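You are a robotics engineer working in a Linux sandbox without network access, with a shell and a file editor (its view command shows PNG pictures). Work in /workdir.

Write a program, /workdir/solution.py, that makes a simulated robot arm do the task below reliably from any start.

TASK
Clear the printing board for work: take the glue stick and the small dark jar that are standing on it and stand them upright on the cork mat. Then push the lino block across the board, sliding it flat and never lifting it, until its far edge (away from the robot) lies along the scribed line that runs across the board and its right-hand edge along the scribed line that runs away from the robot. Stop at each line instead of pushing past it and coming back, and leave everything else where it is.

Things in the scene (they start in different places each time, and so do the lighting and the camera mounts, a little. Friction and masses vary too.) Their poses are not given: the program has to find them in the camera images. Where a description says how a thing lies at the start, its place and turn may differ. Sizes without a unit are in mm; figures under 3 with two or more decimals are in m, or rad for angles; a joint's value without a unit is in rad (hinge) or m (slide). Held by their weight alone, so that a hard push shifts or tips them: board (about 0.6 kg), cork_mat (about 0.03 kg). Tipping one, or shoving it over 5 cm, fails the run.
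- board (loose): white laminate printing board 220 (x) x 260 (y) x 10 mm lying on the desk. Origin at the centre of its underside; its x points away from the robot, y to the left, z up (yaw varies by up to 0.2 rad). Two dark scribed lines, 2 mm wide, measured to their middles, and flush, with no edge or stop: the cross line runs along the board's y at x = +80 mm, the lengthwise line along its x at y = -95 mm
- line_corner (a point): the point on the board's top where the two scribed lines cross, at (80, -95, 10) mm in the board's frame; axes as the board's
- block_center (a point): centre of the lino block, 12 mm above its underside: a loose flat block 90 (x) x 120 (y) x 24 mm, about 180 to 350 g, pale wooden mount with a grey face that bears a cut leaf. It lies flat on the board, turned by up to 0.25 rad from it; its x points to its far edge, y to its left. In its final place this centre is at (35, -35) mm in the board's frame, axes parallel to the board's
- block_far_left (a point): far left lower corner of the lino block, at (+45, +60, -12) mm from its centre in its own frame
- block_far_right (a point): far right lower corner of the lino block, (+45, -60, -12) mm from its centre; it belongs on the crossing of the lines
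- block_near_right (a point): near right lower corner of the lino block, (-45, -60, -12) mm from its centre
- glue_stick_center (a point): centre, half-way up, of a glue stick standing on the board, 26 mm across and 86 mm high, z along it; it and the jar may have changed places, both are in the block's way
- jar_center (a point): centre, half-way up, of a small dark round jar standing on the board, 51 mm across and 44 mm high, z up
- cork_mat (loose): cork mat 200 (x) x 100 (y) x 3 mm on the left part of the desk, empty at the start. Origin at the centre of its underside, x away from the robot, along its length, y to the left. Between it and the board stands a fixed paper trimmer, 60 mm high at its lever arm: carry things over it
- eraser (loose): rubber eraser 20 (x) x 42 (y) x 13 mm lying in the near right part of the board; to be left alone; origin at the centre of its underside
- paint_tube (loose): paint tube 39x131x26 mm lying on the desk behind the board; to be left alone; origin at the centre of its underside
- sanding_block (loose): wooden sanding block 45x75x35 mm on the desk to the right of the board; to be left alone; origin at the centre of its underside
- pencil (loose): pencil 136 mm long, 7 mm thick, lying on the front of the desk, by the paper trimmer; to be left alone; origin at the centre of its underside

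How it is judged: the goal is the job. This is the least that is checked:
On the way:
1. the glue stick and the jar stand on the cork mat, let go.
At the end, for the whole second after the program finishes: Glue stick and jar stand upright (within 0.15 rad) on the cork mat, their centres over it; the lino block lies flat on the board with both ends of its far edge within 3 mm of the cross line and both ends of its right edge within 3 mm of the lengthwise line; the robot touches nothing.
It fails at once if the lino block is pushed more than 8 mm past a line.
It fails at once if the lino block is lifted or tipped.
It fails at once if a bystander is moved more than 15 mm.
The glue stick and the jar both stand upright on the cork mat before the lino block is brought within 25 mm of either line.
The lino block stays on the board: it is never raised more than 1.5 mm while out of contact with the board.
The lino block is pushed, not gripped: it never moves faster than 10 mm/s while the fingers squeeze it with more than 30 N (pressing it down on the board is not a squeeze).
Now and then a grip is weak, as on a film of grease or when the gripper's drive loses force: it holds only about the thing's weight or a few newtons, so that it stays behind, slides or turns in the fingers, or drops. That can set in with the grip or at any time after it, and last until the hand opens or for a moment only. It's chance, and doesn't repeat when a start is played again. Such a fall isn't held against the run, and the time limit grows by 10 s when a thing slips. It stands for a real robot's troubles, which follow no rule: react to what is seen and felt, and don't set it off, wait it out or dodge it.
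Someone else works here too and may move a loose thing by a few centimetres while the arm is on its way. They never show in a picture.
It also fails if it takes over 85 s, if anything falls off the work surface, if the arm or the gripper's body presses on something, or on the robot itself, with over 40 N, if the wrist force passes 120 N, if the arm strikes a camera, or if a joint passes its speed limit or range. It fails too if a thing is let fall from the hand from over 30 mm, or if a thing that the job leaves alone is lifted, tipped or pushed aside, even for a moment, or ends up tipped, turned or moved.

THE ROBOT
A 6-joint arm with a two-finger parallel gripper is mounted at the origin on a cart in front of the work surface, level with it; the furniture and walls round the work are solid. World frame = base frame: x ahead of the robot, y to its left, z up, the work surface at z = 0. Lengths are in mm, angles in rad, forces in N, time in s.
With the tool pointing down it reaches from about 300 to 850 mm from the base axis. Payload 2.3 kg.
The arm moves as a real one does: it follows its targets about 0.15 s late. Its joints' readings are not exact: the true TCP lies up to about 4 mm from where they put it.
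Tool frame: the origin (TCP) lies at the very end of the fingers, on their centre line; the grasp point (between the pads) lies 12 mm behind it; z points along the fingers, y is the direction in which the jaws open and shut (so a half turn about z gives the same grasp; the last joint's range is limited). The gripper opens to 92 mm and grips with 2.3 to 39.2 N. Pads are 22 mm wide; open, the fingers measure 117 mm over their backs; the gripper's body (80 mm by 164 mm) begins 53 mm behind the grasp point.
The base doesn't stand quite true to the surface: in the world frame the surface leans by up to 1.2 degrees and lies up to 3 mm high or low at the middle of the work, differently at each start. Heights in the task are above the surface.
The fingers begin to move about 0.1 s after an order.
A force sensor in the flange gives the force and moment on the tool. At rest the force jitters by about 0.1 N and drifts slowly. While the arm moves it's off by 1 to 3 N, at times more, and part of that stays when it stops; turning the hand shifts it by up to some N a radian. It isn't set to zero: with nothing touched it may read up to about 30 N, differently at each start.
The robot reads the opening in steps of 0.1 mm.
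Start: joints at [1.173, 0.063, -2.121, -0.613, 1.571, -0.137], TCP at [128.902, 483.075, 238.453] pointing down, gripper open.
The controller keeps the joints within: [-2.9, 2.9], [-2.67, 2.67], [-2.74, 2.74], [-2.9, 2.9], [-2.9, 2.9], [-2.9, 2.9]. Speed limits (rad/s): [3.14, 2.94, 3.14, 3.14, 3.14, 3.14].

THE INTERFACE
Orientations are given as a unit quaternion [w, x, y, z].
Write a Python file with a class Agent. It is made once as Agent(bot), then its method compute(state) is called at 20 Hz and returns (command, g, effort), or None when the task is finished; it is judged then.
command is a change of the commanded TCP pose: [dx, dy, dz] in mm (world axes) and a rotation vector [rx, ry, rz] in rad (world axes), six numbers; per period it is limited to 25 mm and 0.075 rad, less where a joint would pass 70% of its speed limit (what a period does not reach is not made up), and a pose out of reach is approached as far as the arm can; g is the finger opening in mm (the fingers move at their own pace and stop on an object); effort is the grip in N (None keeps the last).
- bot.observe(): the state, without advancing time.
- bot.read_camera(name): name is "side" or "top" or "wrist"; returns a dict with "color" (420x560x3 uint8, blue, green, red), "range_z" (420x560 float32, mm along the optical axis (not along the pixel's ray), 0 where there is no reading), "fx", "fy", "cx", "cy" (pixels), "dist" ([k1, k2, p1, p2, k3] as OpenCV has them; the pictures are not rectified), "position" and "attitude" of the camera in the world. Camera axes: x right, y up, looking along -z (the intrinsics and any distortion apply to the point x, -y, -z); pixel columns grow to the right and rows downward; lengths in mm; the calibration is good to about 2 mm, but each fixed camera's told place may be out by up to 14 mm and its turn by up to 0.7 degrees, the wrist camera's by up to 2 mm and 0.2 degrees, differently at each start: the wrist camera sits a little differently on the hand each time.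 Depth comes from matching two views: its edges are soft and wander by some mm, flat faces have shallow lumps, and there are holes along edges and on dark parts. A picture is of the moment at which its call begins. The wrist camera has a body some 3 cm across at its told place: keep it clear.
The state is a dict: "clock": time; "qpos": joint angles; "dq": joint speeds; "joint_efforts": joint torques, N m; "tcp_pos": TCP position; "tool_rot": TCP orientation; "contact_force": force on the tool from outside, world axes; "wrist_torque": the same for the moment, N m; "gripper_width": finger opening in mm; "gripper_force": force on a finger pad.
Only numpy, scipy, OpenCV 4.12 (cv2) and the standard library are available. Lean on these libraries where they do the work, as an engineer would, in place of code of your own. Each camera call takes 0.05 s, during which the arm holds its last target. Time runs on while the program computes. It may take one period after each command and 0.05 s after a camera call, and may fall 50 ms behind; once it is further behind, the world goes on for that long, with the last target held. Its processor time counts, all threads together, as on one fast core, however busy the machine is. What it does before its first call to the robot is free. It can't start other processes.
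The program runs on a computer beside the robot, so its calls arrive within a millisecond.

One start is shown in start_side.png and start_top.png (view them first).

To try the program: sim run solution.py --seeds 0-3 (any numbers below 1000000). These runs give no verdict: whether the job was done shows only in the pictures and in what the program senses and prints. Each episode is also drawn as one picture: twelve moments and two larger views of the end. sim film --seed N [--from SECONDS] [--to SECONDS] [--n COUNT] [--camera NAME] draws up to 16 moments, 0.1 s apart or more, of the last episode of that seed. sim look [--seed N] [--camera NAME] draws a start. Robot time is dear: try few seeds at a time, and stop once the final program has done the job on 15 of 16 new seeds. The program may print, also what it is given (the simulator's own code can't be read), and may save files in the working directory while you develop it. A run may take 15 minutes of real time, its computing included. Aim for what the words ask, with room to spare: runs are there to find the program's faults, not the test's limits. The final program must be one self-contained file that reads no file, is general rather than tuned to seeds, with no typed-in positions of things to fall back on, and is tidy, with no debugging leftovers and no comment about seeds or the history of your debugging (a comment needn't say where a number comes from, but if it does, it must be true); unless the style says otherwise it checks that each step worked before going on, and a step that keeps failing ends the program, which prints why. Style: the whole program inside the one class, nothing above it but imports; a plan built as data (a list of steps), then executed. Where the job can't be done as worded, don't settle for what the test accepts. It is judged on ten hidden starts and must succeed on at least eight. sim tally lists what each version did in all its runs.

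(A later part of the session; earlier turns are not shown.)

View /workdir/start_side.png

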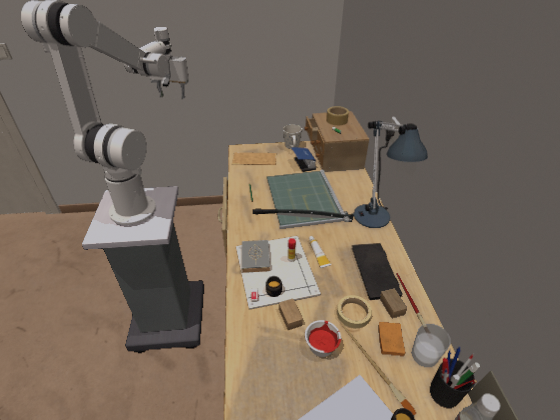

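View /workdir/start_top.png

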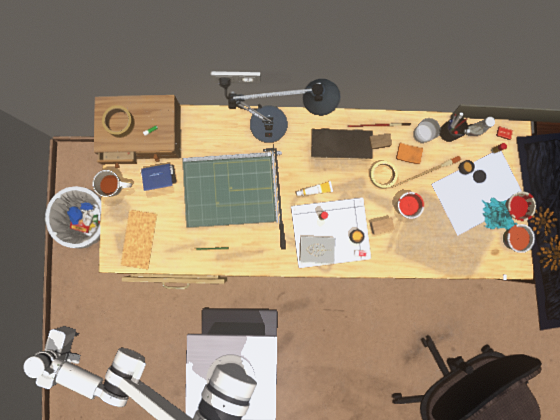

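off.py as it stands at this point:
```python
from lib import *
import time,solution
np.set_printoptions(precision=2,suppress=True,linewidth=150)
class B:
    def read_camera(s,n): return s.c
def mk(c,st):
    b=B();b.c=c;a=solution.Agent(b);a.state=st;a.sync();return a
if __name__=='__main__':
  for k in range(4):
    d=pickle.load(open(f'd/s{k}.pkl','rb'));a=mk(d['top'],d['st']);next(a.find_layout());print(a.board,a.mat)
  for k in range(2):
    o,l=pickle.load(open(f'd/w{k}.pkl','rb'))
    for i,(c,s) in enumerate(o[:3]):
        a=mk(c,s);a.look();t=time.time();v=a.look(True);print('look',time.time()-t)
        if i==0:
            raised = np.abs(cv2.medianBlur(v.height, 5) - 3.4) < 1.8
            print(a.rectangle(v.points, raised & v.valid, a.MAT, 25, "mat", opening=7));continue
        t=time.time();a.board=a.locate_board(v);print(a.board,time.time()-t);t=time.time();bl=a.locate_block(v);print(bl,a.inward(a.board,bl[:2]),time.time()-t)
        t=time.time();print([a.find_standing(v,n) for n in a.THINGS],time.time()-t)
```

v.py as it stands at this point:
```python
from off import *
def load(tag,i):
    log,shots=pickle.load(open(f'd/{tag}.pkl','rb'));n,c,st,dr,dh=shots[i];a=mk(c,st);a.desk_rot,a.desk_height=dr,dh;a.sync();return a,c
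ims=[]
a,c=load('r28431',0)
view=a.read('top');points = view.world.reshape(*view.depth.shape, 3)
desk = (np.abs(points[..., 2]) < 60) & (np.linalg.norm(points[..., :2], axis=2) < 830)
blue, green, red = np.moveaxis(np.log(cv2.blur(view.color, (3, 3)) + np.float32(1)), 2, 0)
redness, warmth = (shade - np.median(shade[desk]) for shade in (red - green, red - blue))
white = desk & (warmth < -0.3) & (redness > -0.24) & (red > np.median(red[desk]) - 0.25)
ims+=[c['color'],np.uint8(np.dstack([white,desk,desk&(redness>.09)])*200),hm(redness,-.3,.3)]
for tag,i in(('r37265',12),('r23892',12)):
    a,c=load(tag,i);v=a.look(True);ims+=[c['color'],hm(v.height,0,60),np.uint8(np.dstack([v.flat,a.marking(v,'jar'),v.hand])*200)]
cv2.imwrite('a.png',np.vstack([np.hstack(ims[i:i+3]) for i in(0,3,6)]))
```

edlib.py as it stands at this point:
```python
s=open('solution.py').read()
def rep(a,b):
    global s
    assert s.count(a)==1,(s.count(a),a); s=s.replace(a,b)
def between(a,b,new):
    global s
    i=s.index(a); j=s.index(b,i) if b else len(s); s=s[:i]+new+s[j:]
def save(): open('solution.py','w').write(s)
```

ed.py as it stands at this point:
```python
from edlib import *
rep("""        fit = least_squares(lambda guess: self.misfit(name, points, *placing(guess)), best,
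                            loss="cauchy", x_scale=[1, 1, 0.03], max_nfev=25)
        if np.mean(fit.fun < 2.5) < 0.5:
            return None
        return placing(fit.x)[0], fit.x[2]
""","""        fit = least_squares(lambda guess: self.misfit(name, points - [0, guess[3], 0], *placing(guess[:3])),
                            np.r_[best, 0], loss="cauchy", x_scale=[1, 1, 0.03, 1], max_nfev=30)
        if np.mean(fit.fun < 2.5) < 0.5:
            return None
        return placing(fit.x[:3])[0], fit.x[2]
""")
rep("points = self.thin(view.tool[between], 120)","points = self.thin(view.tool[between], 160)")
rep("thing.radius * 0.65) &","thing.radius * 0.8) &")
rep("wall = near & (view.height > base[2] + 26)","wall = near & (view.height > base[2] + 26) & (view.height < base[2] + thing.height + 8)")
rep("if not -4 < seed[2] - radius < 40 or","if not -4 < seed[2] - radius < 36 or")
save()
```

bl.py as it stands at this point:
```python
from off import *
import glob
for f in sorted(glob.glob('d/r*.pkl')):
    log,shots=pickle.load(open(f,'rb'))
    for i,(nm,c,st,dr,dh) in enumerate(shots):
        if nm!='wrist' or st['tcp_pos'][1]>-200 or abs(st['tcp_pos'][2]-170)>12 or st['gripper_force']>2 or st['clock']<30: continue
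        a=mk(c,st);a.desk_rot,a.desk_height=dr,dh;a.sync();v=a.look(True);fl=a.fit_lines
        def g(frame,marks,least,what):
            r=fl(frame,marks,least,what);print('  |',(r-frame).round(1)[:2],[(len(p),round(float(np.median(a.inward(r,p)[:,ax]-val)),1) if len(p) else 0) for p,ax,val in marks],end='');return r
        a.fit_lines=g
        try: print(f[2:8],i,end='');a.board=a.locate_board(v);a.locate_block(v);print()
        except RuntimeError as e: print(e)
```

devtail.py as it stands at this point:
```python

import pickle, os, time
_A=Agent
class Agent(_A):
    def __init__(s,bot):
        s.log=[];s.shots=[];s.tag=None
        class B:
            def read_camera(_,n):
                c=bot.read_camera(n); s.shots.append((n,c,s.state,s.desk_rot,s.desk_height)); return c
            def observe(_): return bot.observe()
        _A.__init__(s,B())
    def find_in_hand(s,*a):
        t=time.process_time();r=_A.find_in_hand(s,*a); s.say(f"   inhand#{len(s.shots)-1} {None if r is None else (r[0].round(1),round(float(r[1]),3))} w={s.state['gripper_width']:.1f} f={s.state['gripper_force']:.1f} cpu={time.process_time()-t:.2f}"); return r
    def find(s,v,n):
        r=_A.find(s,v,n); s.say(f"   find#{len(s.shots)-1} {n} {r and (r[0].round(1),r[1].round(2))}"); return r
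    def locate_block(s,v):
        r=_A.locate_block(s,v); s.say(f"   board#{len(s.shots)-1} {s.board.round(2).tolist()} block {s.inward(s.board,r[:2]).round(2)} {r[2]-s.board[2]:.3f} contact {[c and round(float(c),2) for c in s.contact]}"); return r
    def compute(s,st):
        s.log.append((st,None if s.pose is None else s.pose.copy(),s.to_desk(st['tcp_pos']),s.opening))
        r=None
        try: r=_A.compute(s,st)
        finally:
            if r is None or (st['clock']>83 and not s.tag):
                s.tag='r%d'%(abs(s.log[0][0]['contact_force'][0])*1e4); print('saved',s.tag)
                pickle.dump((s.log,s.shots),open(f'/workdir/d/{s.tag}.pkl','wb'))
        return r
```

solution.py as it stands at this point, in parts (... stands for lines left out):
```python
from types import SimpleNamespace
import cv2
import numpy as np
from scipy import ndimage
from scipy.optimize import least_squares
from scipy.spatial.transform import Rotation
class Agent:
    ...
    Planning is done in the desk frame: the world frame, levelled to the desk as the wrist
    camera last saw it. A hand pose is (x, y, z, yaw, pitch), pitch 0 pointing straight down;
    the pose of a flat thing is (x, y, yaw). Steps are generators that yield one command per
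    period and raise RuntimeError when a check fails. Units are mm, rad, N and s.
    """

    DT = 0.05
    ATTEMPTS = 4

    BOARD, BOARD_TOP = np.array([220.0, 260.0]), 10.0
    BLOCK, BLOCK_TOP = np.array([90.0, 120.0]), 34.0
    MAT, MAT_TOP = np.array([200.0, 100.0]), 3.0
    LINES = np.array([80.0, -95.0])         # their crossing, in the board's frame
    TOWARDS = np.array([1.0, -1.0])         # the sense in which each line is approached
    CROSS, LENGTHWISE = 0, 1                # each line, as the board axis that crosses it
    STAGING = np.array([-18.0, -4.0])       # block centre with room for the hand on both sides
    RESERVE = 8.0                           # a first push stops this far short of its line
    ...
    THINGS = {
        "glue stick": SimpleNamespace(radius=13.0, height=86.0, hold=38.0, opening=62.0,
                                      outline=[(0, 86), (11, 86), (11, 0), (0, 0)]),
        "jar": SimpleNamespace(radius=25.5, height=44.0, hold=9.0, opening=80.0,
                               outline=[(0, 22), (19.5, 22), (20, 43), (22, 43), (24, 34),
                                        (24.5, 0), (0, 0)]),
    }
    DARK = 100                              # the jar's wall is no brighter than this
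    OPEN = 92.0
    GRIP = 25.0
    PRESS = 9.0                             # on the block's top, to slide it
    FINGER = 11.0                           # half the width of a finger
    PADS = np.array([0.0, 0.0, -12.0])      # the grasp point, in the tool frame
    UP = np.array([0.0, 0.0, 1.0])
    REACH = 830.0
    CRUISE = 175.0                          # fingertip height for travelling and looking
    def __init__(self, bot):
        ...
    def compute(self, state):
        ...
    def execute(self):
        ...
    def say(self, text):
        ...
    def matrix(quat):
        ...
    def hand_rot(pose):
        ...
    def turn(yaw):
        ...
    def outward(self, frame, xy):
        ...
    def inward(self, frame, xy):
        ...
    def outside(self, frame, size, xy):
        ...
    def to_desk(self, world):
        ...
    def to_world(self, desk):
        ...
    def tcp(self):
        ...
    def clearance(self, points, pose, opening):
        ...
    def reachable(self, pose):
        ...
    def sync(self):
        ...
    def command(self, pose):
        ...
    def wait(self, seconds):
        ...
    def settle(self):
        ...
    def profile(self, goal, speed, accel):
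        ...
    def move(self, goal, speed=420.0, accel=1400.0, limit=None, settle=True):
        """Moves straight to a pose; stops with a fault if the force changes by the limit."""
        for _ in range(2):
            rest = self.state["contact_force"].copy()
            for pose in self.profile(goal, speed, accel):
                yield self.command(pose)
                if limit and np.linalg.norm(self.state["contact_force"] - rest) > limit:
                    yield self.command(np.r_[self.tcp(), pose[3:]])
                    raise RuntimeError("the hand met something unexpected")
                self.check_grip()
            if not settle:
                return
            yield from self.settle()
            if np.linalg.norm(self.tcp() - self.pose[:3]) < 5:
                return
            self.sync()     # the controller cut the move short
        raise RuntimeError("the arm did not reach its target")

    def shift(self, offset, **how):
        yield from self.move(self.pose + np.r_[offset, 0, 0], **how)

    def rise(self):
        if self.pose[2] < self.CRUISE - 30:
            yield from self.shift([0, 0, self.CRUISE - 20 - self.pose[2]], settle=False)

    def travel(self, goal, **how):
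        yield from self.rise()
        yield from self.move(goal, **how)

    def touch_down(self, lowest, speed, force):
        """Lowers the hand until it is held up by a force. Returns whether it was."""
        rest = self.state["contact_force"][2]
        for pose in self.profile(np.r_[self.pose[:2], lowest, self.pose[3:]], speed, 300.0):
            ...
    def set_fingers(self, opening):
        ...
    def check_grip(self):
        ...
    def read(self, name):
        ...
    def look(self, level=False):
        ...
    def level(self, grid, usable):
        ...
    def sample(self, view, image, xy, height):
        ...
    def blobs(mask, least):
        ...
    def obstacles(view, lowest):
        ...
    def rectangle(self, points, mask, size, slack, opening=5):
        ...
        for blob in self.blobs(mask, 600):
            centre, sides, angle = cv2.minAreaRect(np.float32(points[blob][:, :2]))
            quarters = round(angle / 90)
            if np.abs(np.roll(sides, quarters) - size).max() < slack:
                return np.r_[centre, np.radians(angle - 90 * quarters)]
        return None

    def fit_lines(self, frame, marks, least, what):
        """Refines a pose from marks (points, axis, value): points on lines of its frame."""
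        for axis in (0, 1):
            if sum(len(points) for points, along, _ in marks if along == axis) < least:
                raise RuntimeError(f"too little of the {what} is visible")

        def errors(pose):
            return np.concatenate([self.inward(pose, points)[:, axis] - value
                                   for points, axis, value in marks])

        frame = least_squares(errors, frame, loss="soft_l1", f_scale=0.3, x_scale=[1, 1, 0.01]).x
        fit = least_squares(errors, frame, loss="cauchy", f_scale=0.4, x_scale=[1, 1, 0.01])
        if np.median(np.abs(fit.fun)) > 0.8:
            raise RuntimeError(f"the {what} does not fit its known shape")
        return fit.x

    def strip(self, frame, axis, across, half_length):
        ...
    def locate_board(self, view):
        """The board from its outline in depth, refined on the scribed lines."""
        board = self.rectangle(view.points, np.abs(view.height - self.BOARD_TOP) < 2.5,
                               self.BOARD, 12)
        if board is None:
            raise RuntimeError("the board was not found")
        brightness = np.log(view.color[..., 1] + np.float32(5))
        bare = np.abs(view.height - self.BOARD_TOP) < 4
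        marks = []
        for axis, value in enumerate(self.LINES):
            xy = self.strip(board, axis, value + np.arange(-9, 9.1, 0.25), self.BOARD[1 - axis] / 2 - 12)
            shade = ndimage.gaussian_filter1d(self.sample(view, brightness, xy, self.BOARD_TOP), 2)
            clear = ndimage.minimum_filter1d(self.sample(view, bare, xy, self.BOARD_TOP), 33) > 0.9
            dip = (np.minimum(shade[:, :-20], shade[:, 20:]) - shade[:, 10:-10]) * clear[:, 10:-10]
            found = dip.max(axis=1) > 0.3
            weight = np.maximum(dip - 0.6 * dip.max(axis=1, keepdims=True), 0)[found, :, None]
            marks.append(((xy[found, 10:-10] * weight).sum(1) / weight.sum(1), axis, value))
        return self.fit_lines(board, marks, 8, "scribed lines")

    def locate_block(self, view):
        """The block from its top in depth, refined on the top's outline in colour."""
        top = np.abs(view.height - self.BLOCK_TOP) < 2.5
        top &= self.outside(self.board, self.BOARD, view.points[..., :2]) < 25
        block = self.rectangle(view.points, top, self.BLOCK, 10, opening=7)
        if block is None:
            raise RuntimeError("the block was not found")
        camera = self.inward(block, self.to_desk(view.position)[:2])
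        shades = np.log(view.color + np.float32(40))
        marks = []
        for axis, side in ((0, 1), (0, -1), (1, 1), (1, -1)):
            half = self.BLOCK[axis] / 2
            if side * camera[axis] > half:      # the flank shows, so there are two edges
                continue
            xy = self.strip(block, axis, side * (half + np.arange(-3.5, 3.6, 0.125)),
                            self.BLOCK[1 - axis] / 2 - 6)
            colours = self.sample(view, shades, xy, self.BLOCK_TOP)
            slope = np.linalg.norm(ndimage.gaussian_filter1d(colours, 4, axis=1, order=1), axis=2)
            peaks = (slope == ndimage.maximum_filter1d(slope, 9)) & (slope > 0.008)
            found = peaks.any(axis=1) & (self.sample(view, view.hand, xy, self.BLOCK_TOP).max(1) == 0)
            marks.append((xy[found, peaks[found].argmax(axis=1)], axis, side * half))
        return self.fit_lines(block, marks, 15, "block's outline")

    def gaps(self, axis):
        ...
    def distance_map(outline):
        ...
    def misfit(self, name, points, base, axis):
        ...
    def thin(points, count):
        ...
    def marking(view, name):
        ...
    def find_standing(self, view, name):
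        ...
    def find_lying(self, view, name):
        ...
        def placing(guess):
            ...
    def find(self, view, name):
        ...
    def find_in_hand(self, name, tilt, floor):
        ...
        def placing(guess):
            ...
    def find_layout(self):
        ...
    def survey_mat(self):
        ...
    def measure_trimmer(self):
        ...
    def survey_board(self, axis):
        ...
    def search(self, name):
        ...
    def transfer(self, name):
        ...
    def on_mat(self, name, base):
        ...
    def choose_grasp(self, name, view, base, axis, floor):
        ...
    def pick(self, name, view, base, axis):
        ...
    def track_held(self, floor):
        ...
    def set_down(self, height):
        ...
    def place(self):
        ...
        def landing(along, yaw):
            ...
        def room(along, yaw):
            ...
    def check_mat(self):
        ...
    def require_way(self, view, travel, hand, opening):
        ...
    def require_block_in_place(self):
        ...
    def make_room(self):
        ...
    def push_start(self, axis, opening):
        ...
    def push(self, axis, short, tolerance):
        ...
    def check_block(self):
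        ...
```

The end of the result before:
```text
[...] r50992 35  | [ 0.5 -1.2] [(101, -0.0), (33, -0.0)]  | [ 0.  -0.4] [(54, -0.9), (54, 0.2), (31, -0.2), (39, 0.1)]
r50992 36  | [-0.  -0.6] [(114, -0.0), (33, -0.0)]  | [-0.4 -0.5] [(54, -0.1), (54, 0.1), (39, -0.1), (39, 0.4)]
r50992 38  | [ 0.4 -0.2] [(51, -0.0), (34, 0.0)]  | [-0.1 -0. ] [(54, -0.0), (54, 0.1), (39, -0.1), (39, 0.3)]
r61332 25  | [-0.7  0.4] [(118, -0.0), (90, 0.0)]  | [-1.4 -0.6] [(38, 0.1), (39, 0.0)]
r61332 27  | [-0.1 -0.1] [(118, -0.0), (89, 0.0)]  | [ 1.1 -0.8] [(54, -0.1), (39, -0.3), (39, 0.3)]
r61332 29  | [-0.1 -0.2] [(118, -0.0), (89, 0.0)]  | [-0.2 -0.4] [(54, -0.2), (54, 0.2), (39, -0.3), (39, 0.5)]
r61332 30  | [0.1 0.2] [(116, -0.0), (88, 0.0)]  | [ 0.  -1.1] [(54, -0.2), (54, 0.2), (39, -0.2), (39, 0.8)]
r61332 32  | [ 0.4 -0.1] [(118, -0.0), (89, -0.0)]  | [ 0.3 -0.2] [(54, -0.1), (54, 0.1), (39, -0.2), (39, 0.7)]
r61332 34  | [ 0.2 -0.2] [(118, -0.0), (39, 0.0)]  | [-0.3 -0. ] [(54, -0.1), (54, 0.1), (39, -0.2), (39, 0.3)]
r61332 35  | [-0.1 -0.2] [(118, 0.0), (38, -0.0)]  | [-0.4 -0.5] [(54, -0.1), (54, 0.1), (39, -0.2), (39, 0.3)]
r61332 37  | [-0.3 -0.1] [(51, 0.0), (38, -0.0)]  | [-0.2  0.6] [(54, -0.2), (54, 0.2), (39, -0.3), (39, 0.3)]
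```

```bash
cd /workdir; cat > v.py <<'E'
from off import *
rows=[]
for tag,i in(('r3246',33),('r3246',25),('r37496',31),('r50992',35),('r61332',30),('r23892',19)):
    log,shots=pickle.load(open(f'd/{tag}.pkl','rb'));n,c,st,dr,dh=shots[i];a=mk(c,st);a.desk_rot,a.desk_height=dr,dh;a.sync();v=a.look(True);a.board=a.locate_board(v)
    try:b=a.locate_block(v)
    except: continue
    r=[]
    for axis, side in ((0, 1), (0, -1), (1, 1), (1, -1)):
        xy=a.strip(b,axis,side*(a.BLOCK[axis]/2+np.arange(-6,6,.05)),38)
        im=cv2.resize(a.sample(v,v.color,xy,34).astype(np.uint8),(240,228),interpolation=cv2.INTER_NEAREST);im[::4,120]=(0,0,255)
        p=a.sample(v,v.color[...,1],xy,34);cv2.polylines(im,[np.int32(np.c_[np.arange(240),227-np.median(p,0)*.85])],False,(255,0,0))
        r+= [im,np.zeros((228,6,3),np.uint8)]
    rows+=[np.hstack(r),np.zeros((5,984,3),np.uint8)]
cv2.imwrite('a.png',np.vstack(rows))
E
python3 v.py
```

View /workdir/a.png

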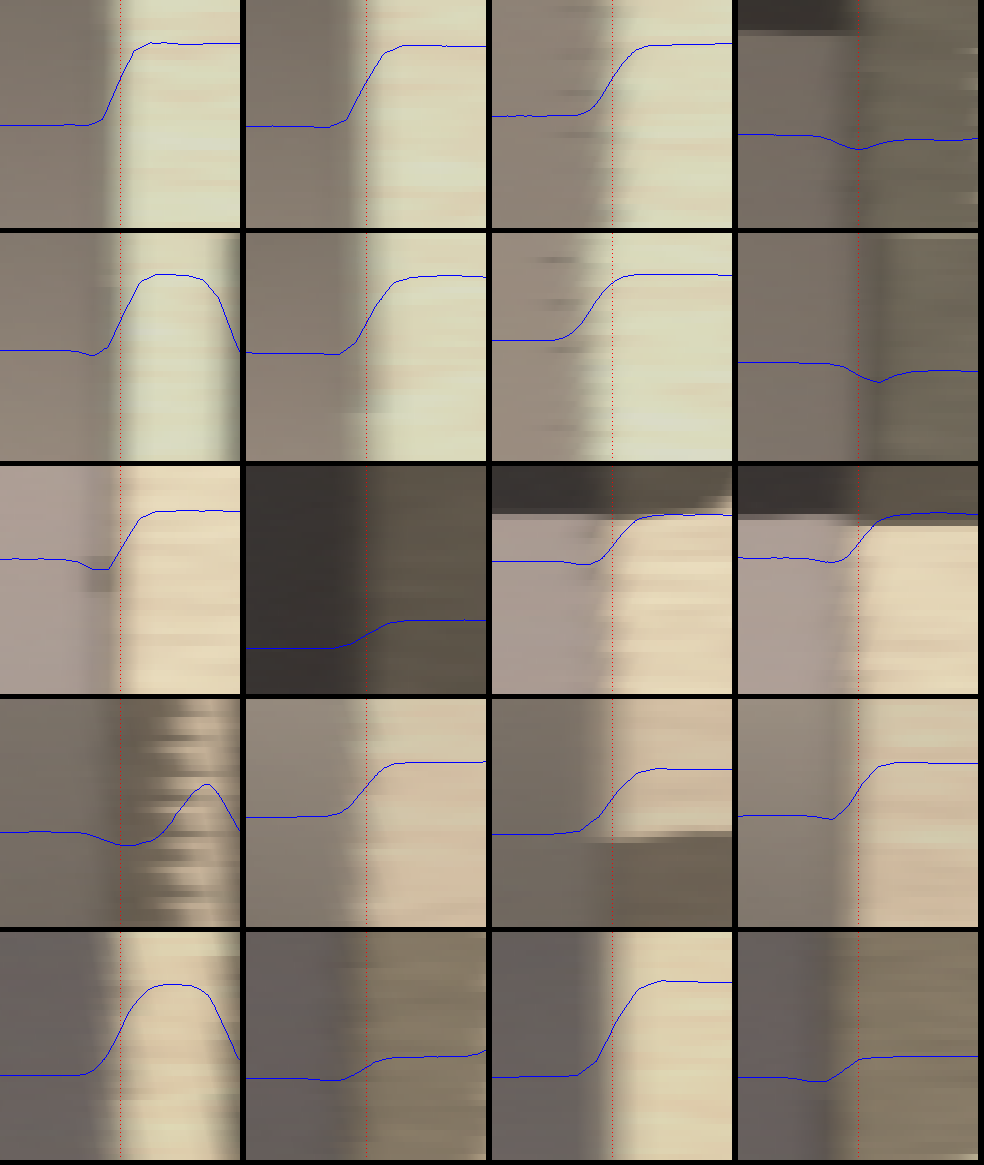

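```bash
cd /workdir; cat > ed.py <<'E'
from edlib import *
between("        shades = np.log(view.color + np.float32(40))","    def gaps(",'''        brightness = np.log(view.color[..., 1] + np.float32(40))
        across = np.arange(-4, 3.1, 0.125)
        marks = []
        for axis, side in ((0, 1), (0, -1), (1, 1), (1, -1)):
            half = self.BLOCK[axis] / 2
            xy = self.strip(block, axis, side * (half + across), self.BLOCK[1 - axis] / 2 - 6)
            marks.append((xy[::10, across == 0, :][:, 0], axis, side * half))   # depth's vote
            if side * camera[axis] > half:      # the flank shows, so there are two edges
                continue
            shade = self.sample(view, brightness, xy, self.BLOCK_TOP)
            slope = ndimage.gaussian_filter1d(shade, 4, order=1)
            rising = (slope == ndimage.maximum_filter1d(slope, 9)) & (slope > 0.007)
            edge = rising.argmax(axis=1)
            shadow = ((slope < -0.003) & (across < across[edge, None] - 2.8)).any(axis=1)
            hidden = self.sample(view, view.hand, xy, self.BLOCK_TOP).any(axis=1)
            found = rising.any(axis=1) & ~shadow & ~hidden
            marks.append((xy[found, edge[found]], axis, side * half))
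        return self.fit_lines(block, marks, "block's outline")

''')
rep("def fit_lines(self, frame, marks, least, what):","def fit_lines(self, frame, marks, what):")
rep("along == axis) < least:","along == axis) < 8:")
rep('self.fit_lines(board, marks, 8, "scribed','self.fit_lines(board, marks, "scribed')
rep("xy[::10, across == 0, :][:, 0]","xy[::10, np.abs(across).argmin()]")
save()
E
python3 ed.py; sed -i 's/marks,least,what/marks,what/g; s/for p,ax,val in marks\]/for p,ax,val in marks if len(p) not in (4,6)]/' bl.py; OMP_NUM_THREADS=1 python3 bl.py | cut -d'|' -f1,3; sed -n 330,900p solution.py | awk 'length>110' 
```

```text
r23892 19  | [1.4 0.1] [(42, 0.1), (10, 0.0)]
r3246. 21  | [ 0.2 -0.2] [(32, 0.0), (28, 0.0)]
r3246. 23  | [ 0.7 -0.3] [(53, 0.0), (39, -0.0)]
r3246. 25  | [-0.3 -0.5] [(54, 0.0), (54, -0.0), (39, -0.1), (0, 0)]
r3246. 27  | [-0.3 -0.2] [(54, -0.1), (54, 0.0), (37, -0.0), (0, 0)]
r3246. 29  | [ 0.2 -0.1] [(54, -0.1), (54, 0.2), (35, -0.0), (7, 0.4)]
r3246. 31  | [-0.1  0.2] [(54, -0.1), (54, 0.1), (37, -0.0), (11, 0.3)]
r3246. 33  | [0.4 0.2] [(54, -0.2), (54, 0.3), (36, 0.0), (7, 0.4)]
r37265 17  | [1.7 0.8] [(46, 0.0), (14, -1.3), (39, 0.1)]
r37265 26  | [ 0.9 -0.4] [(33, 0.1), (38, -0.0)]
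r37265 28  | [ 1.3 -0.3] [(52, 0.0), (37, -0.7), (37, 0.2)]
r37265 30  | [ 0.3 -0.1] [(54, -0.2), (54, 0.2), (36, -0.4), (37, 0.4)]
r37265 31  | [-0.1 -0. ] [(52, -0.3), (53, 0.2), (39, -0.9), (39, 0.2)]
r37265 33  | [ 0.7 -0.1] [(53, -0.2), (54, 0.2), (39, -0.3), (39, 0.5)]
r37265 35  | [ 0.6 -0.6] [(53, -0.2), (54, 0.2), (32, -0.6), (39, 0.1)]
r37265 36  | [-0.   0.3] [(54, -0.3), (54, 0.2), (38, -0.2), (39, 0.4)]
r37265 38  | [0.2 0.8] [(53, -0.1), (24, 0.4), (39, -0.2), (39, 0.3)]
r37496 21  | [ 1.2 -0.6] [(34, 0.1), (39, -0.0)]
r37496 23  | [1.1 0.4] [(49, 0.1), (39, -0.2), (39, 0.4)]
r37496 25  | [0.2 0.2] [(54, -0.2), (54, 0.3), (39, -0.1), (39, 0.0)]
r37496 27  | [ 0.3 -0.1] [(49, -0.1), (54, 0.2), (39, -0.1), (36, -0.0)]
r37496 29  | [-0.4  0.3] [(53, -0.2), (54, 0.2), (37, -0.0), (37, 0.1)]
r37496 31  | [0.1 0.2] [(48, 0.0), (54, 0.0), (37, 0.1), (37, 0.1)]
r50992 26  | [0.  0.2] [(3, 1.3), (22, 0.1)]
r50992 28  | [0.6 0. ] [(54, 0.1), (36, -0.2), (39, 0.2)]
r50992 30  | [ 0.  -0.3] [(54, -0.1), (54, 0.1), (39, -0.2), (37, 0.2)]
r50992 31  | [-0.1 -1. ] [(18, -0.3), (54, 0.0), (39, -0.0)]
r50992 33  | [ 0.9 -0.8] [(0, 0), (54, 0.0), (39, -0.4), (39, 0.2)]
r50992 35  | [ 0.2 -0.3] [(1, 0.2), (54, 0.0), (24, -0.2), (39, 0.1)]
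r50992 36  | [-0.4 -0.5] [(52, -0.2), (54, 0.1), (38, -0.1), (39, 0.4)]
r50992 38  | [-0.1 -0. ] [(50, -0.0), (52, 0.1), (39, -0.1), (39, 0.3)]
r61332 25  | [-0.9 -0.6] [(38, -0.1), (39, -0.0)]
r61332 27  | [ 1.  -0.7] [(54, 0.0), (39, -0.4), (37, 0.2)]
r61332 29  | [-0.1 -0.3] [(54, -0.2), (54, 0.2), (39, -0.5), (33, 0.3)]
r61332 30  | [ 0.2 -0.4] [(54, -0.2), (54, 0.2), (39, -0.8), (39, 0.2)]
r61332 32  | [ 0.2 -0.1] [(54, -0.1), (54, 0.2), (39, -0.2), (39, 0.7)]
r61332 34  | [-0.2  0. ] [(54, -0.2), (54, 0.2), (39, -0.2), (38, 0.3)]
r61332 35  | [-0.3 -0.4] [(54, -0.2), (54, 0.1), (39, -0.3), (39, 0.3)]
r61332 37  | [-0.2  0.5] [(54, -0.2), (54, 0.2), (39, -0.2), (39, 0.4)]
```

```bash
cd /workdir; sed -n 520,900p solution.py
```

```text
        between &= np.linalg.norm(view.tool - self.PADS, axis=2) < thing.height
        points = self.thin(view.tool[between], 160)
        if len(points) < 40:
            return None

        def placing(guess):
            aside, hold, angle = np.moveaxis(guess, -1, 0)
            axis = np.stack([np.sin(angle), 0 * angle, -np.cos(angle)], axis=-1)
            normal = np.stack([np.cos(angle), 0 * angle, np.sin(angle)], axis=-1)
            return self.PADS + aside[..., None] * normal - hold[..., None] * axis, axis

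        guesses = np.meshgrid(np.arange(-12, 13, 4.0), np.arange(10, thing.height + 12, 5.0),
                              tilt + np.arange(-0.9, 0.91, 0.15))
        guesses = np.stack(guesses, axis=-1).reshape(-1, 3)
        best = guesses[np.minimum(self.misfit(name, points, *placing(guesses)), 5).mean(1).argmin()]
        fit = least_squares(lambda guess: self.misfit(name, points - [0, guess[3], 0], *placing(guess[:3])),
                            np.r_[best, 0], loss="cauchy", x_scale=[1, 1, 0.03, 1], max_nfev=30)
        if np.mean(fit.fun < 2.5) < 0.5:
            return None
        return placing(fit.x[:3])[0], fit.x[2]

    # ---------------------------------------------------------------- steps: looking

    def find_layout(self):
        """Rough places of the board and the mat, from their colours in the top camera."""
        view = self.read("top")
        yield from self.wait(self.DT)
        cell = 5.0
        grid = np.dstack(np.meshgrid(np.arange(200, self.REACH, cell),
                                     np.arange(-self.REACH, self.REACH, cell), indexing="ij"))
        heights = self.sample(view, view.world[:, 2].reshape(view.depth.shape), grid, 0)
        desk = (np.abs(heights) < 70) & (np.linalg.norm(grid, axis=2) < self.REACH)
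        blue, green, red = np.moveaxis(np.log(self.sample(view, view.color, grid, 0) + 1), 2, 0)
        poses = []
        for shade, full, size in ((blue, 0.3, self.BOARD), (red - green, 0.1, self.MAT)):
            likeness = np.clip((shade - np.median(shade[desk])) / full, 0, 1) * desk
            window = np.dstack(np.mgrid[-40:41, -40:41]) * cell
            best = 0.25, None
            for yaw in np.arange(-0.3, 0.31, 0.05):
                outside = self.outside(np.r_[0, 0, yaw], size, window)
                inner, rim = outside < 0, (outside > 0) & (outside < 30)
                score = cv2.filter2D(likeness, -1, inner / inner.sum() - rim / rim.sum())
                if score.max() > best[0]:
                    best = score.max(), np.r_[grid.reshape(-1, 2)[score.argmax()], yaw]
            if best[1] is None:
                raise RuntimeError("the top camera does not show both the board and the mat")
            poses.append(best[1])
        self.board, self.mat = poses

    def survey_mat(self):
        """Measures the mat from above, unless that has just been done."""
        if self.view is None or self.view.subject != "mat":
            above = self.outward(self.mat, [-35, 0])
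            height = self.carry_height if self.held else self.CRUISE + 10
            yield from self.travel([*above, height, self.mat[2], 0])
            for higher in (False, True):
                if higher:
                    yield from self.shift([0, 0, 90])
                view = self.look(level=True)
                raised = np.abs(cv2.medianBlur(view.height, 5) - self.MAT_TOP - 0.4) < 1.8
                mat = self.rectangle(view.points, raised & view.valid, self.MAT, 14, opening=7)
                if mat is not None:
                    break
            else:
                raise RuntimeError("the mat was not found")
            self.mat, self.view, view.subject = mat, view, "mat"
        return self.view

    def measure_trimmer(self):
        """Records the trimmer's raised lever, which the hand and its load must clear."""
        above = self.outward(self.board, [-15, 60])
        yield from self.travel([*above, self.CRUISE + 70, self.board[2], 0])
        view = self.look(level=True)
        self.board = self.locate_board(view)
        tall = self.obstacles(view, 55)
        ahead, left = self.inward(self.board, tall[:, :2]).T
        self.trimmer = tall[(left > self.BOARD[1] / 2 - 15) & (ahead < self.BOARD[0] / 2 + 60)]
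        if len(self.trimmer) < 30:
            raise RuntimeError("the trimmer's lever was not found")
        hanging = max(thing.hold for thing in self.THINGS.values())
        self.carry_height = max(self.CRUISE + 10, np.percentile(self.trimmer[:, 2], 99) + hanging + 28)
        for name in self.THINGS:
            if not self.find(view, name):
                raise RuntimeError(f"the {name} was not found")

    def survey_board(self, axis):
        """Measures board and block with the hand turned as for the push towards a line."""
        if self.view is None or self.view.subject != axis:
            above = self.outward(self.board, [(-30, -40), (40, 18)][axis])
            yield from self.travel([*above, self.CRUISE, self.board[2] - axis * np.pi / 2, 0])
            view = self.look(level=True)
            try:
                self.board = self.locate_board(view)
            except RuntimeError:
                yield from self.shift([0, 0, 80])
                self.board = self.locate_board(self.look(level=True))
                raise
            self.block = self.locate_block(view)
            self.view, view.subject = view, axis
        return self.view

    def search(self, name):
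        """Looks for a thing where it was last seen, then from higher up along the way."""
        self.opening = self.OPEN
        between = (self.board[:2] + self.mat[:2]) / 2
        for place in (None, self.seen[name], between, self.mat[:2], self.board[:2]):
            if place is not None:
                yield from self.travel([*place, self.CRUISE + 130, 0, 0])
                if not self.find(self.look(level=True), name):
                    continue
            yield from self.travel([*self.seen[name] - [25, 0], self.CRUISE, 0, 0])
            view = self.look(level=True)
            found = self.find(view, name)
            if found:
                return view, *found
        raise RuntimeError(f"the {name} was not found")

    # ---------------------------------------------------------------- steps: clearing

    def transfer(self, name):
        if not self.held:
            view, base, axis = yield from self.search(name)
            if axis[2] < 1 or not self.on_mat(name, base):
                yield from self.pick(name, view, base, axis)
        if self.held:
            yield from self.place()
        view = yield from self.survey_mat()
        if not self.on_mat(name, self.find_standing(view, name)):
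            raise RuntimeError(f"the {name} does not stand on the mat")

    def on_mat(self, name, base):
        return base is not None and abs(base[2] - self.MAT_TOP) < 4 \
            and self.outside(self.mat, self.MAT, base[:2]) < -0.8 * self.THINGS[name].radius

    def choose_grasp(self, name, view, base, axis, floor):
        """The hand pose with most room. A lying thing is taken at a slant, from its top end."""
        thing = self.THINGS[name]
        pads = base + axis * (thing.hold - self.PADS[2])
        if axis[2] == 1:
            turns = [(yaw, 0.0, 2 * abs(yaw)) for yaw in np.arange(-1.6, 1.61, 0.2)]
        else:
            pads[2] = max(pads[2], floor + 18)
            arm = self.state["qpos"][0]
            heading = (np.arctan2(axis[1], axis[0]) - arm + np.pi) % (2 * np.pi) - np.pi
            yaw = arm + np.clip(heading, -2.65, 2.65)       # the last joint's range
            turns = [(yaw, -0.7, 0), (yaw, -0.55, 2), (yaw, -0.4, 4), (yaw, -0.25, 9)]
        others = np.vstack([self.obstacles(view, floor + 7), self.trimmer])
        others = others[np.linalg.norm(others[:, :2] - pads[:2], axis=1) < 170]
        others = others[self.misfit(name, others, base, axis) > 6]
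        options = []
        for yaw, pitch, cost in turns:
            pose = np.r_[pads, yaw, pitch]
            pose[:3] -= self.hand_rot(pose) @ self.PADS
            room = min(self.clearance(others, pose + [0, 0, up, 0, 0], thing.opening)
                       for up in ((0, 40, 80) if pitch else (0,)))
            if room > 2 and self.reachable(pose):
                options.append((min(room, 16) - cost, pose))
        if not options:
            raise RuntimeError(f"there is no room for the fingers round the {name}")
        return max(options, key=lambda option: option[0])[1]

    def pick(self, name, view, base, axis):
        thing = self.THINGS[name]
        floor = base[2] - (1 - axis[2]) * thing.outline[-2][0]
        grasp = self.choose_grasp(name, view, base, axis, floor)
        tilt = grasp[4] + np.arccos(axis[2])
        centre = base + axis * thing.height / 2
        self.opening = thing.opening
        if grasp[4] or base[2] > self.BOARD_TOP + 5:
            yield from self.move([*grasp[:2], self.CRUISE - 20, *grasp[3:]], settle=False)
        yield from self.move(grasp + [0, 0, 75, 0, 0], limit=20)
        again = self.find(self.look(), name)
        moved = again and again[0] + again[1] * thing.height / 2 - centre
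        if not again or np.linalg.norm(moved) > 8 or again[1] @ axis < 0.9:
            raise RuntimeError(f"the {name} is no longer as it was")
        grasp[:2] += moved[:2]
        yield from self.move(grasp, speed=130, accel=700, limit=9)
        inside = self.find_in_hand(name, tilt, floor)
        expected = (centre + moved - grasp[:3]) @ self.hand_rot(grasp) \
            - np.array([np.sin(tilt), 0, -np.cos(tilt)]) * thing.height / 2
        if not grasp[4] and (not inside or abs(inside[0][0]) > 7):
            raise RuntimeError(f"the {name} is not between the fingers")

        yield from self.set_fingers(0.0)
        width = self.state["gripper_width"]
        if abs(width - 2 * thing.radius) > 8:
            yield from self.set_fingers(thing.opening)
            raise RuntimeError(f"the fingers closed to {width:.0f} mm, not on the {name}")
        self.held = SimpleNamespace(name=name, width=width, base=expected, tilt=tilt)
        for height, speed in ((grasp[2] + 15, 80), (self.carry_height, 350)):
            yield from self.move([*grasp[:2], height, *grasp[3:]], speed=speed, accel=900, settle=False)
            yield from self.wait(0.15)
            slid, turned = self.track_held(floor)
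            weak = slid > 6 and not grasp[4] or self.state["gripper_force"] < self.GRIP / 4
            if weak and turned < 0.12:      # one that has turned would topple if put back
                yield from self.set_down(grasp[2] + max(self.held.base[2] - expected[2], 0))
                raise RuntimeError(f"the grip on the {name} is weak")

    def track_held(self, floor):
        """Measures how the thing sits in the hand now. Returns how far it slid and turned."""
        held = self.held
        self.check_grip()
        base, tilt = self.find_in_hand(held.name, held.tilt, floor) or (held.base, held.tilt)
        change = np.linalg.norm(base - held.base), abs(tilt - held.tilt)
        held.base, held.tilt = base, tilt
        return change

    def set_down(self, height):
        """Lowers the held thing until it is carried, expected at a TCP height, and lets go."""
        if self.pose[2] > height + 6:
            yield from self.move([*self.pose[:2], height + 6, *self.pose[3:]], speed=160, accel=600)
        yield from self.touch_down(height - 4, 14, 3.5)
        thing, self.held = self.THINGS[self.held.name], None
        yield from self.set_fingers(thing.opening)

    def place(self):
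        held, thing = self.held, self.THINGS[self.held.name]
        view = yield from self.survey_mat()
        self.track_held(self.MAT_TOP)
        others = self.obstacles(view, 12)
        others = others[np.linalg.norm(others - self.pose[:3], axis=1) > 80]

        def landing(along, yaw):
            pitch = np.clip(held.tilt, -1.25, 1.25) if abs(held.tilt) > 0.07 else 0.0
            pose = np.r_[self.outward(self.mat, [along, 0]), self.MAT_TOP, self.mat[2] + yaw, pitch]
            pose[:3] -= self.hand_rot(pose) @ held.base
            return pose

        def room(along, yaw):
            if not self.reachable(landing(along, yaw)):
                return 0
            apart = np.linalg.norm(others[:, :2] - self.outward(self.mat, [along, 0]), axis=1)
            return min(apart.min(initial=99) - thing.radius, 18,
                       *(self.clearance(others, landing(along, yaw) + [0, 0, up, 0, 0], thing.opening)
                         for up in (0, 40)))

        side = -1 if held.name == "glue stick" else 1
        spots = [(along * side, yaw) for yaw in (0, 0.8, 1.4, -1.4) for along in (48, -48, 62, -62)]
        spot = next((spot for spot in spots if room(*spot) >= 18), None) \
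            or max(spots, key=lambda spot: room(*spot))
        if room(*spot) < 4:
            raise RuntimeError("there is no room on the mat")
        self.seen[held.name] = self.outward(self.mat, [spot[0], 0])
        yield from self.move(landing(*spot) + [0, 0, 105, 0, 0], accel=1100, settle=False)
        yield from self.move(landing(*spot) + [0, 0, 25, 0, 0], accel=1000, limit=20)
        self.track_held(self.MAT_TOP)
        goal = landing(*spot)
        yield from self.move(goal + [0, 0, 6, 0, 0], speed=100, accel=500, limit=20)
        yield from self.set_down(goal[2])
        if goal[4]:
            yield from self.shift(self.hand_rot(goal) @ [0, 0, -45], speed=200, settle=False)

    def check_mat(self):
        for name in self.THINGS:
            view = yield from self.survey_mat()
            if self.held or not self.on_mat(name, self.find_standing(view, name)):
                yield from self.transfer(name)
                raise RuntimeError(f"the {name} had to be stood on the mat again")

    # ---------------------------------------------------------------- steps: the block

    def require_way(self, view, travel, hand, opening):
        """Checks that the block can slide by `travel`, moved by a hand that starts at a pose."""
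        others = self.obstacles(view, self.BOARD_TOP + 5)
        others = others[self.outside(self.block, self.BLOCK, others[:, :2]) > 5]
        others = np.vstack([others, self.trimmer])
        low = others[others[:, 2] < self.BLOCK_TOP + 20, :2]
        for share in np.linspace(0, 1, 5):
            offset = np.r_[share * travel, 0]
            if np.sum(self.outside(self.block + offset, self.BLOCK, low) < 2) > 3:
                raise RuntimeError("something lies in the block's way")
            if self.clearance(others, hand + np.r_[offset, 0, 0], opening) < 3:
                raise RuntimeError("there is no room for the hand beside the block")

    def require_block_in_place(self):
        """Checks from close by that the block still lies where it was measured."""
        view = self.look()
        points = view.points[::3, ::3][view.flat[::3, ::3]]
        points = points[self.outside(self.board, self.BOARD, points[:, :2]) < -5]
        outside = self.outside(self.block, self.BLOCK, points[:, :2])
        top = np.abs(points[:, 2] - self.BLOCK_TOP) < 5
        if top.sum() < 100 or np.sum((top & (outside > 5)) | (~top & (outside < -5))) > 0.02 * top.sum():
            raise RuntimeError("the block has been moved")

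    def make_room(self):
        """Slides the block by its top to where the hand fits between it and the trimmer."""
        view = yield from self.survey_board(self.CROSS)
        centre = self.inward(self.board, self.block[:2])
        if centre[1] < self.STAGING[1] + 12:
            return
        goal = self.outward(self.board, [max(centre[0], self.STAGING[0]), self.STAGING[1]])
        travel = goal - self.block[:2]
        hands = [np.r_[self.block[:2], self.BLOCK_TOP, self.board[2] - yaw, 0]
                 for yaw in (0, 0.5, 1.0, np.pi / 2)]
        hand = max(hands, key=lambda pose: min(self.clearance(self.trimmer, pose, 0), 20))
        self.require_way(view, travel, hand, 0)

        self.opening = 2.0
        yield from self.move(hand + [0, 0, 110, 0, 0], settle=False)
        yield from self.move(hand + [0, 0, 7, 0, 0], speed=220, accel=700, limit=12)
        self.require_block_in_place()
        rest = self.state["contact_force"][2]
        if not (yield from self.touch_down(self.BLOCK_TOP - 6, 10, 3.0)):
            raise RuntimeError("the fingers did not meet the block's top")
        path = self.profile(self.pose + np.r_[travel, 0, 0, 0], 50, 200)
        for pose in [self.pose] * 6 + list(path) + [path[-1]] * 3:
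            press = self.state["contact_force"][2] - rest
            if press > 3 * self.PRESS:
                raise RuntimeError("the fingers press too hard on the block")
            height = self.pose[2] + np.clip(0.025 * (press - self.PRESS), -0.15, 0.4)
            yield self.command(np.r_[pose[:2], height, pose[3:]])

        yield from self.survey_board(self.CROSS)
        if self.inward(self.board, self.block[:2])[1] > self.STAGING[1] + 12:
            raise RuntimeError("the block did not come along")

    def push_start(self, axis, opening):
        """The hand pose just behind the block, both fingers square to a line."""
        yaw = self.board[2] - axis * np.pi / 2
        skew = self.block[2] - self.board[2]
        rear = self.block[:2] - self.BLOCK[axis] / 2 * self.turn(yaw + skew)[:, 0]
        behind = self.FINGER + abs(np.tan(skew)) * (opening / 2 + 13) + 7
        return np.r_[rear - behind * self.turn(yaw)[:, 0], self.BOARD_TOP + 8, yaw, 0]

    def push(self, axis, short, tolerance):
        """Pushes with both fingers, which squares the block, until it is `short` of a line.

        Each push measures where the fingers really meet the block, so the next one stops true.
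        """
        view = yield from self.survey_board(axis)
        if self.gaps(axis).max() < short + tolerance:
            return
        opening = self.BLOCK[1 - axis] - 46
        if self.clearance(self.trimmer, self.push_start(axis, opening), opening) < 6:
            yield from self.make_room()
            view = yield from self.survey_board(axis)
        if self.contact[axis] is None or self.gaps(axis).max() > 25:
            aim = max(short, min(self.RESERVE, self.gaps(axis).mean() / 2))
        else:
            aim = short
        start = self.push_start(axis, opening)
        ahead = self.turn(start[3])[:, 0]
        self.require_way(view, ahead * (self.gaps(axis).min() - aim), start, opening)
        line = self.outward(self.board, self.LINES) @ ahead
        stop = line - aim - self.BLOCK[axis] - (self.contact[axis] or self.FINGER)

        self.opening = opening
        yield from self.move([*start[:2], 140, *start[3:]], settle=False)
        yield from self.move(start + [0, 0, 26, 0, 0], speed=300, accel=1100, limit=15)
        self.require_block_in_place()
        yield from self.move(start, speed=80, accel=600, limit=8, settle=False)
        yield from self.shift([*ahead * (stop - start[:2] @ ahead), 0],
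                              speed=50 if aim > 3 else 22, accel=120, limit=14)
        yield from self.shift([*ahead * -6, 0], speed=60, accel=600, settle=False)

        yield from self.survey_board(axis)
        gaps = self.gaps(axis)
        line = self.outward(self.board, self.LINES) @ ahead
        contact = line - gaps.mean() - self.BLOCK[axis] - stop
        if abs(contact - self.FINGER) < 6:
            self.contact[axis] = contact
        if gaps.max() > short + tolerance:
            raise RuntimeError(f"the block is still {gaps.max():.1f} mm short of the line")

    def check_block(self):
        """Pushes on where an edge is short. A block past a line is not brought back."""
        yield from self.survey_board(self.CROSS)
        for axis in (self.LENGTHWISE, self.CROSS):
            if self.gaps(axis).max() > 2.0:
                yield from self.push(axis, 0.2, 1.4)
        gaps = np.r_[self.gaps(self.CROSS), self.gaps(self.LENGTHWISE)]
        self.say(f"the far and right edges' ends are {gaps.round(1)} mm short of their lines")
        if np.abs(gaps).max() > 2.5:
            raise RuntimeError("the block does not lie along the lines")
```

```bash
cd /workdir; cat > ed.py <<'E'
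from edlib import *
between("        again = self.find(self.look(), name)\n","        yield from self.set_fingers(0.0)",'''        again = self.find(self.look(), name)
        if again is None or np.linalg.norm(again[0] - base) > 10 or again[1] @ axis < 0.9:
            raise RuntimeError(f"the {name} is no longer as it was")
        grasp[:2] += self.seen[name] - centre[:2]
        yield from self.move(grasp, speed=130, accel=700, limit=9)
        if not grasp[4]:
            inside = self.find_in_hand(name, tilt, floor)
            if inside is None or abs(inside[0][0]) > 8:
                raise RuntimeError(f"the {name} is not between the fingers")

''')
rep("""        centre = base + axis * thing.height / 2
""","""        centre = base + axis * thing.height / 2
        expected = (base - grasp[:3]) @ self.hand_rot(grasp)    # its base, in the tool frame
""")
rep("""            weak = slid > 6 and not grasp[4] or self.state["gripper_force"] < self.GRIP / 4
""","""            weak = (slid > 7 and not grasp[4]) or self.state["gripper_force"] < self.GRIP / 4
""")
rep("""        change = np.linalg.norm(base - held.base), abs(tilt - held.tilt)
""","""        change = base[2] - held.base[2], abs(tilt - held.tilt)
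""")
rep("slid > 7 and","slid > 5 and")
rep("Returns how far it slid and turned.","Returns how far it sank and turned.")
rep("    def pick(self, name, view, base, axis):\n",'    def pick(self, name, view, base, axis):\n        """Grips a thing and lifts it in two stages; puts it back if the grip is weak."""\n')
rep("    def place(self):\n",'    def place(self):\n        """Stands the held thing on a free spot of the mat, pitching the hand to right it."""\n')
rep("    def transfer(self, name):\n",'    def transfer(self, name):\n        """Brings a thing to stand on the mat, from wherever an earlier attempt left it."""\n')
rep("    def check_mat(self):\n",'    def check_mat(self):\n        """Both things must stand on the mat before the block is touched."""\n')
rep("""        fit = least_squares(lambda guess: self.misfit(name, points - [0, guess[3], 0], *placing(guess[:3])),
                            np.r_[best, 0], loss="cauchy", x_scale=[1, 1, 0.03, 1], max_nfev=30)
""","""
        def errors(guess):      # the fourth unknown is the camera's sideways mounting error
            return self.misfit(name, points - [0, guess[3], 0], *placing(guess[:3]))

        fit = least_squares(errors, np.r_[best, 0], loss="cauchy", x_scale=[1, 1, 0.03, 1], max_nfev=30)
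""")
rep("def travel(self, goal, **how):\n        yield from self.rise()\n        yield from self.move(goal, **how)","def travel(self, goal):\n        yield from self.rise()\n        yield from self.move(goal)")
rep("ATTEMPTS = 4","ATTEMPTS = 5")
rep("""            self.sync()     # the controller cut the move short""","""            self.sync()     # a speed limit may have cut the move short""")
rep('''and the mat, from their colours in the top camera."""''','''and the mat, from their colours in the top camera.

        The board is bluer than the desk and the cork redder; each is matched as a rectangle.
        """''')
save()
E
python3 ed.py; python3 -m py_compile solution.py; sim run solution.py --seeds 100-103 | grep -v "  done: "
```

```text
seed 100: ran (61.13 s, 0.07 s of it while the program computed)
  peaks (forces smoothed over 0.04 s; joint_speed as a share of its limit): {'wrist_N': 11.99, 'joint_speed': 0.45}
  printed:
     59.8 s  the far and right edges' ends are [0.5 0.4 0.5 0.6] mm short of their lines
seed 101: ran (61.6 s)
  peaks (forces smoothed over 0.04 s; joint_speed as a share of its limit): {'wrist_N': 14.47, 'joint_speed': 0.45}
  printed:
     60.2 s  the far and right edges' ends are [ 0.2  0.4  0.1 -0. ] mm short of their lines
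seed 102: ran (62.02 s, 0.07 s of it while the program computed)
  peaks (forces smoothed over 0.04 s; joint_speed as a share of its limit): {'wrist_N': 10.25, 'joint_speed': 0.45}; upsets: ['cork_mat was moved 26 mm at 1.1 s']
  printed:
     60.7 s  the far and right edges' ends are [0.2 0.3 0.4 0.3] mm short of their lines
seed 103: ran (23.6 s, 0.15 s of it while the program computed)
  peaks (forces smoothed over 0.04 s; joint_speed as a share of its limit): {'wrist_N': 10.22, 'joint_speed': 0.35}; upsets: ['cork_mat was moved 18 mm at 1.2 s']
  printed:
     16.4 s  stand the glue stick on the mat, attempt 1: the glue stick does not stand on the mat
     17.9 s  stand the glue stick on the mat, attempt 2: the glue stick does not stand on the mat
     19.3 s  stand the glue stick on the mat, attempt 3: the glue stick does not stand on the mat
     20.8 s  stand the glue stick on the mat, attempt 4: the glue stick does not stand on the mat
     22.2 s  stand the glue stick on the mat, attempt 5: the glue stick does not stand on the mat
     22.2 s  giving up: could not stand the glue stick on the mat
seed 100 drawn, picture: /workdir/pics/film_24_100.png
seed 101 drawn, picture: /workdir/pics/film_24_101.png
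seed 102 drawn, picture: /workdir/pics/film_24_102.png
seed 103 drawn, picture: /workdir/pics/film_24_103.png
4 run
```

View /workdir/pics/film_24_103.png

```bash
cd /workdir; sed -i 's/pickle.dump((s.log,s.shots),/pickle.dump((s.log,s.shots[:38]),/' devtail.py; (cat solution.py devtail.py; echo "Agent.ATTEMPTS=2") > dev.py; sim run dev.py --seeds 103-103
```

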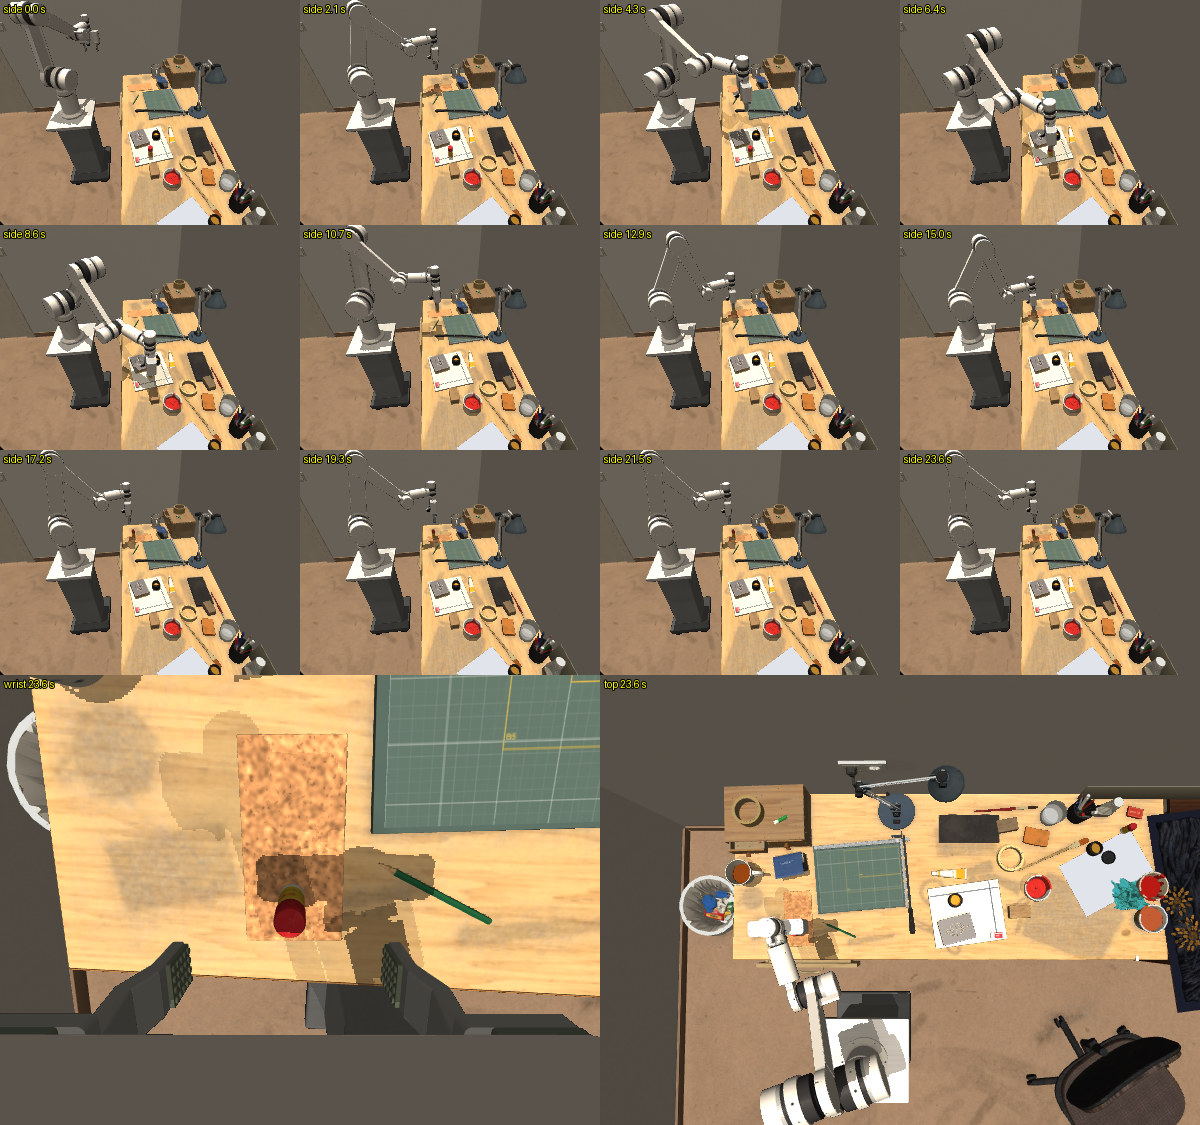

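```text
seed 103: ran (19.2 s, 0.05 s of it while the program computed)
  peaks (forces smoothed over 0.04 s; joint_speed as a share of its limit): {'wrist_N': 9.95, 'joint_speed': 0.36}; upsets: ['cork_mat was moved 18 mm at 1.1 s']
  printed:
      0.1 s  done: find the board and the mat
      1.7 s  done: look at the mat
      4.0 s     find#2 glue stick (array([ 523.5, -457.5,    9.7]), array([0., 0., 1.]))
      4.0 s     find#2 jar (array([ 573.4, -322.2,   10.1]), array([0., 0., 1.]))
      4.0 s  done: measure the trimmer
      5.1 s     find#3 glue stick (array([ 525.7, -460. ,    9.8]), array([0., 0., 1.]))
      6.0 s     find#4 glue stick (array([ 526.8, -459.8,    9.5]), array([0., 0., 1.]))
      7.1 s     inhand#5 (array([ 0. ,  0. , 39.4]), 0.007) w=62.0 f=0.0 cpu=0.12
      8.1 s     inhand#6 (array([ 0. ,  0. , 39.5]), 0.004) w=24.6 f=24.9 cpu=0.10
      9.0 s     inhand#7 (array([ 0. ,  0. , 39.5]), 0.005) w=24.6 f=24.9 cpu=0.15
     11.4 s     inhand#9 (array([-0. ,  0. , 39.3]), 0.007) w=24.6 f=24.9 cpu=0.13
     12.9 s     inhand#10 (array([ 0.3,  0. , 39.5]), -0.001) w=24.6 f=24.9 cpu=0.11
     16.4 s  stand the glue stick on the mat, attempt 1: the glue stick does not stand on the mat
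     17.1 s     find#12 glue stick (array([456.4, 239.4,   2.7]), array([0., 0., 1.]))
     17.9 s  stand the glue stick on the mat, attempt 2: the glue stick does not stand on the mat
     17.9 s  giving up: could not stand the glue stick on the mat
    saved r19738
seed 103 drawn, picture: /workdir/pics/film_25_103.png
1 run
```

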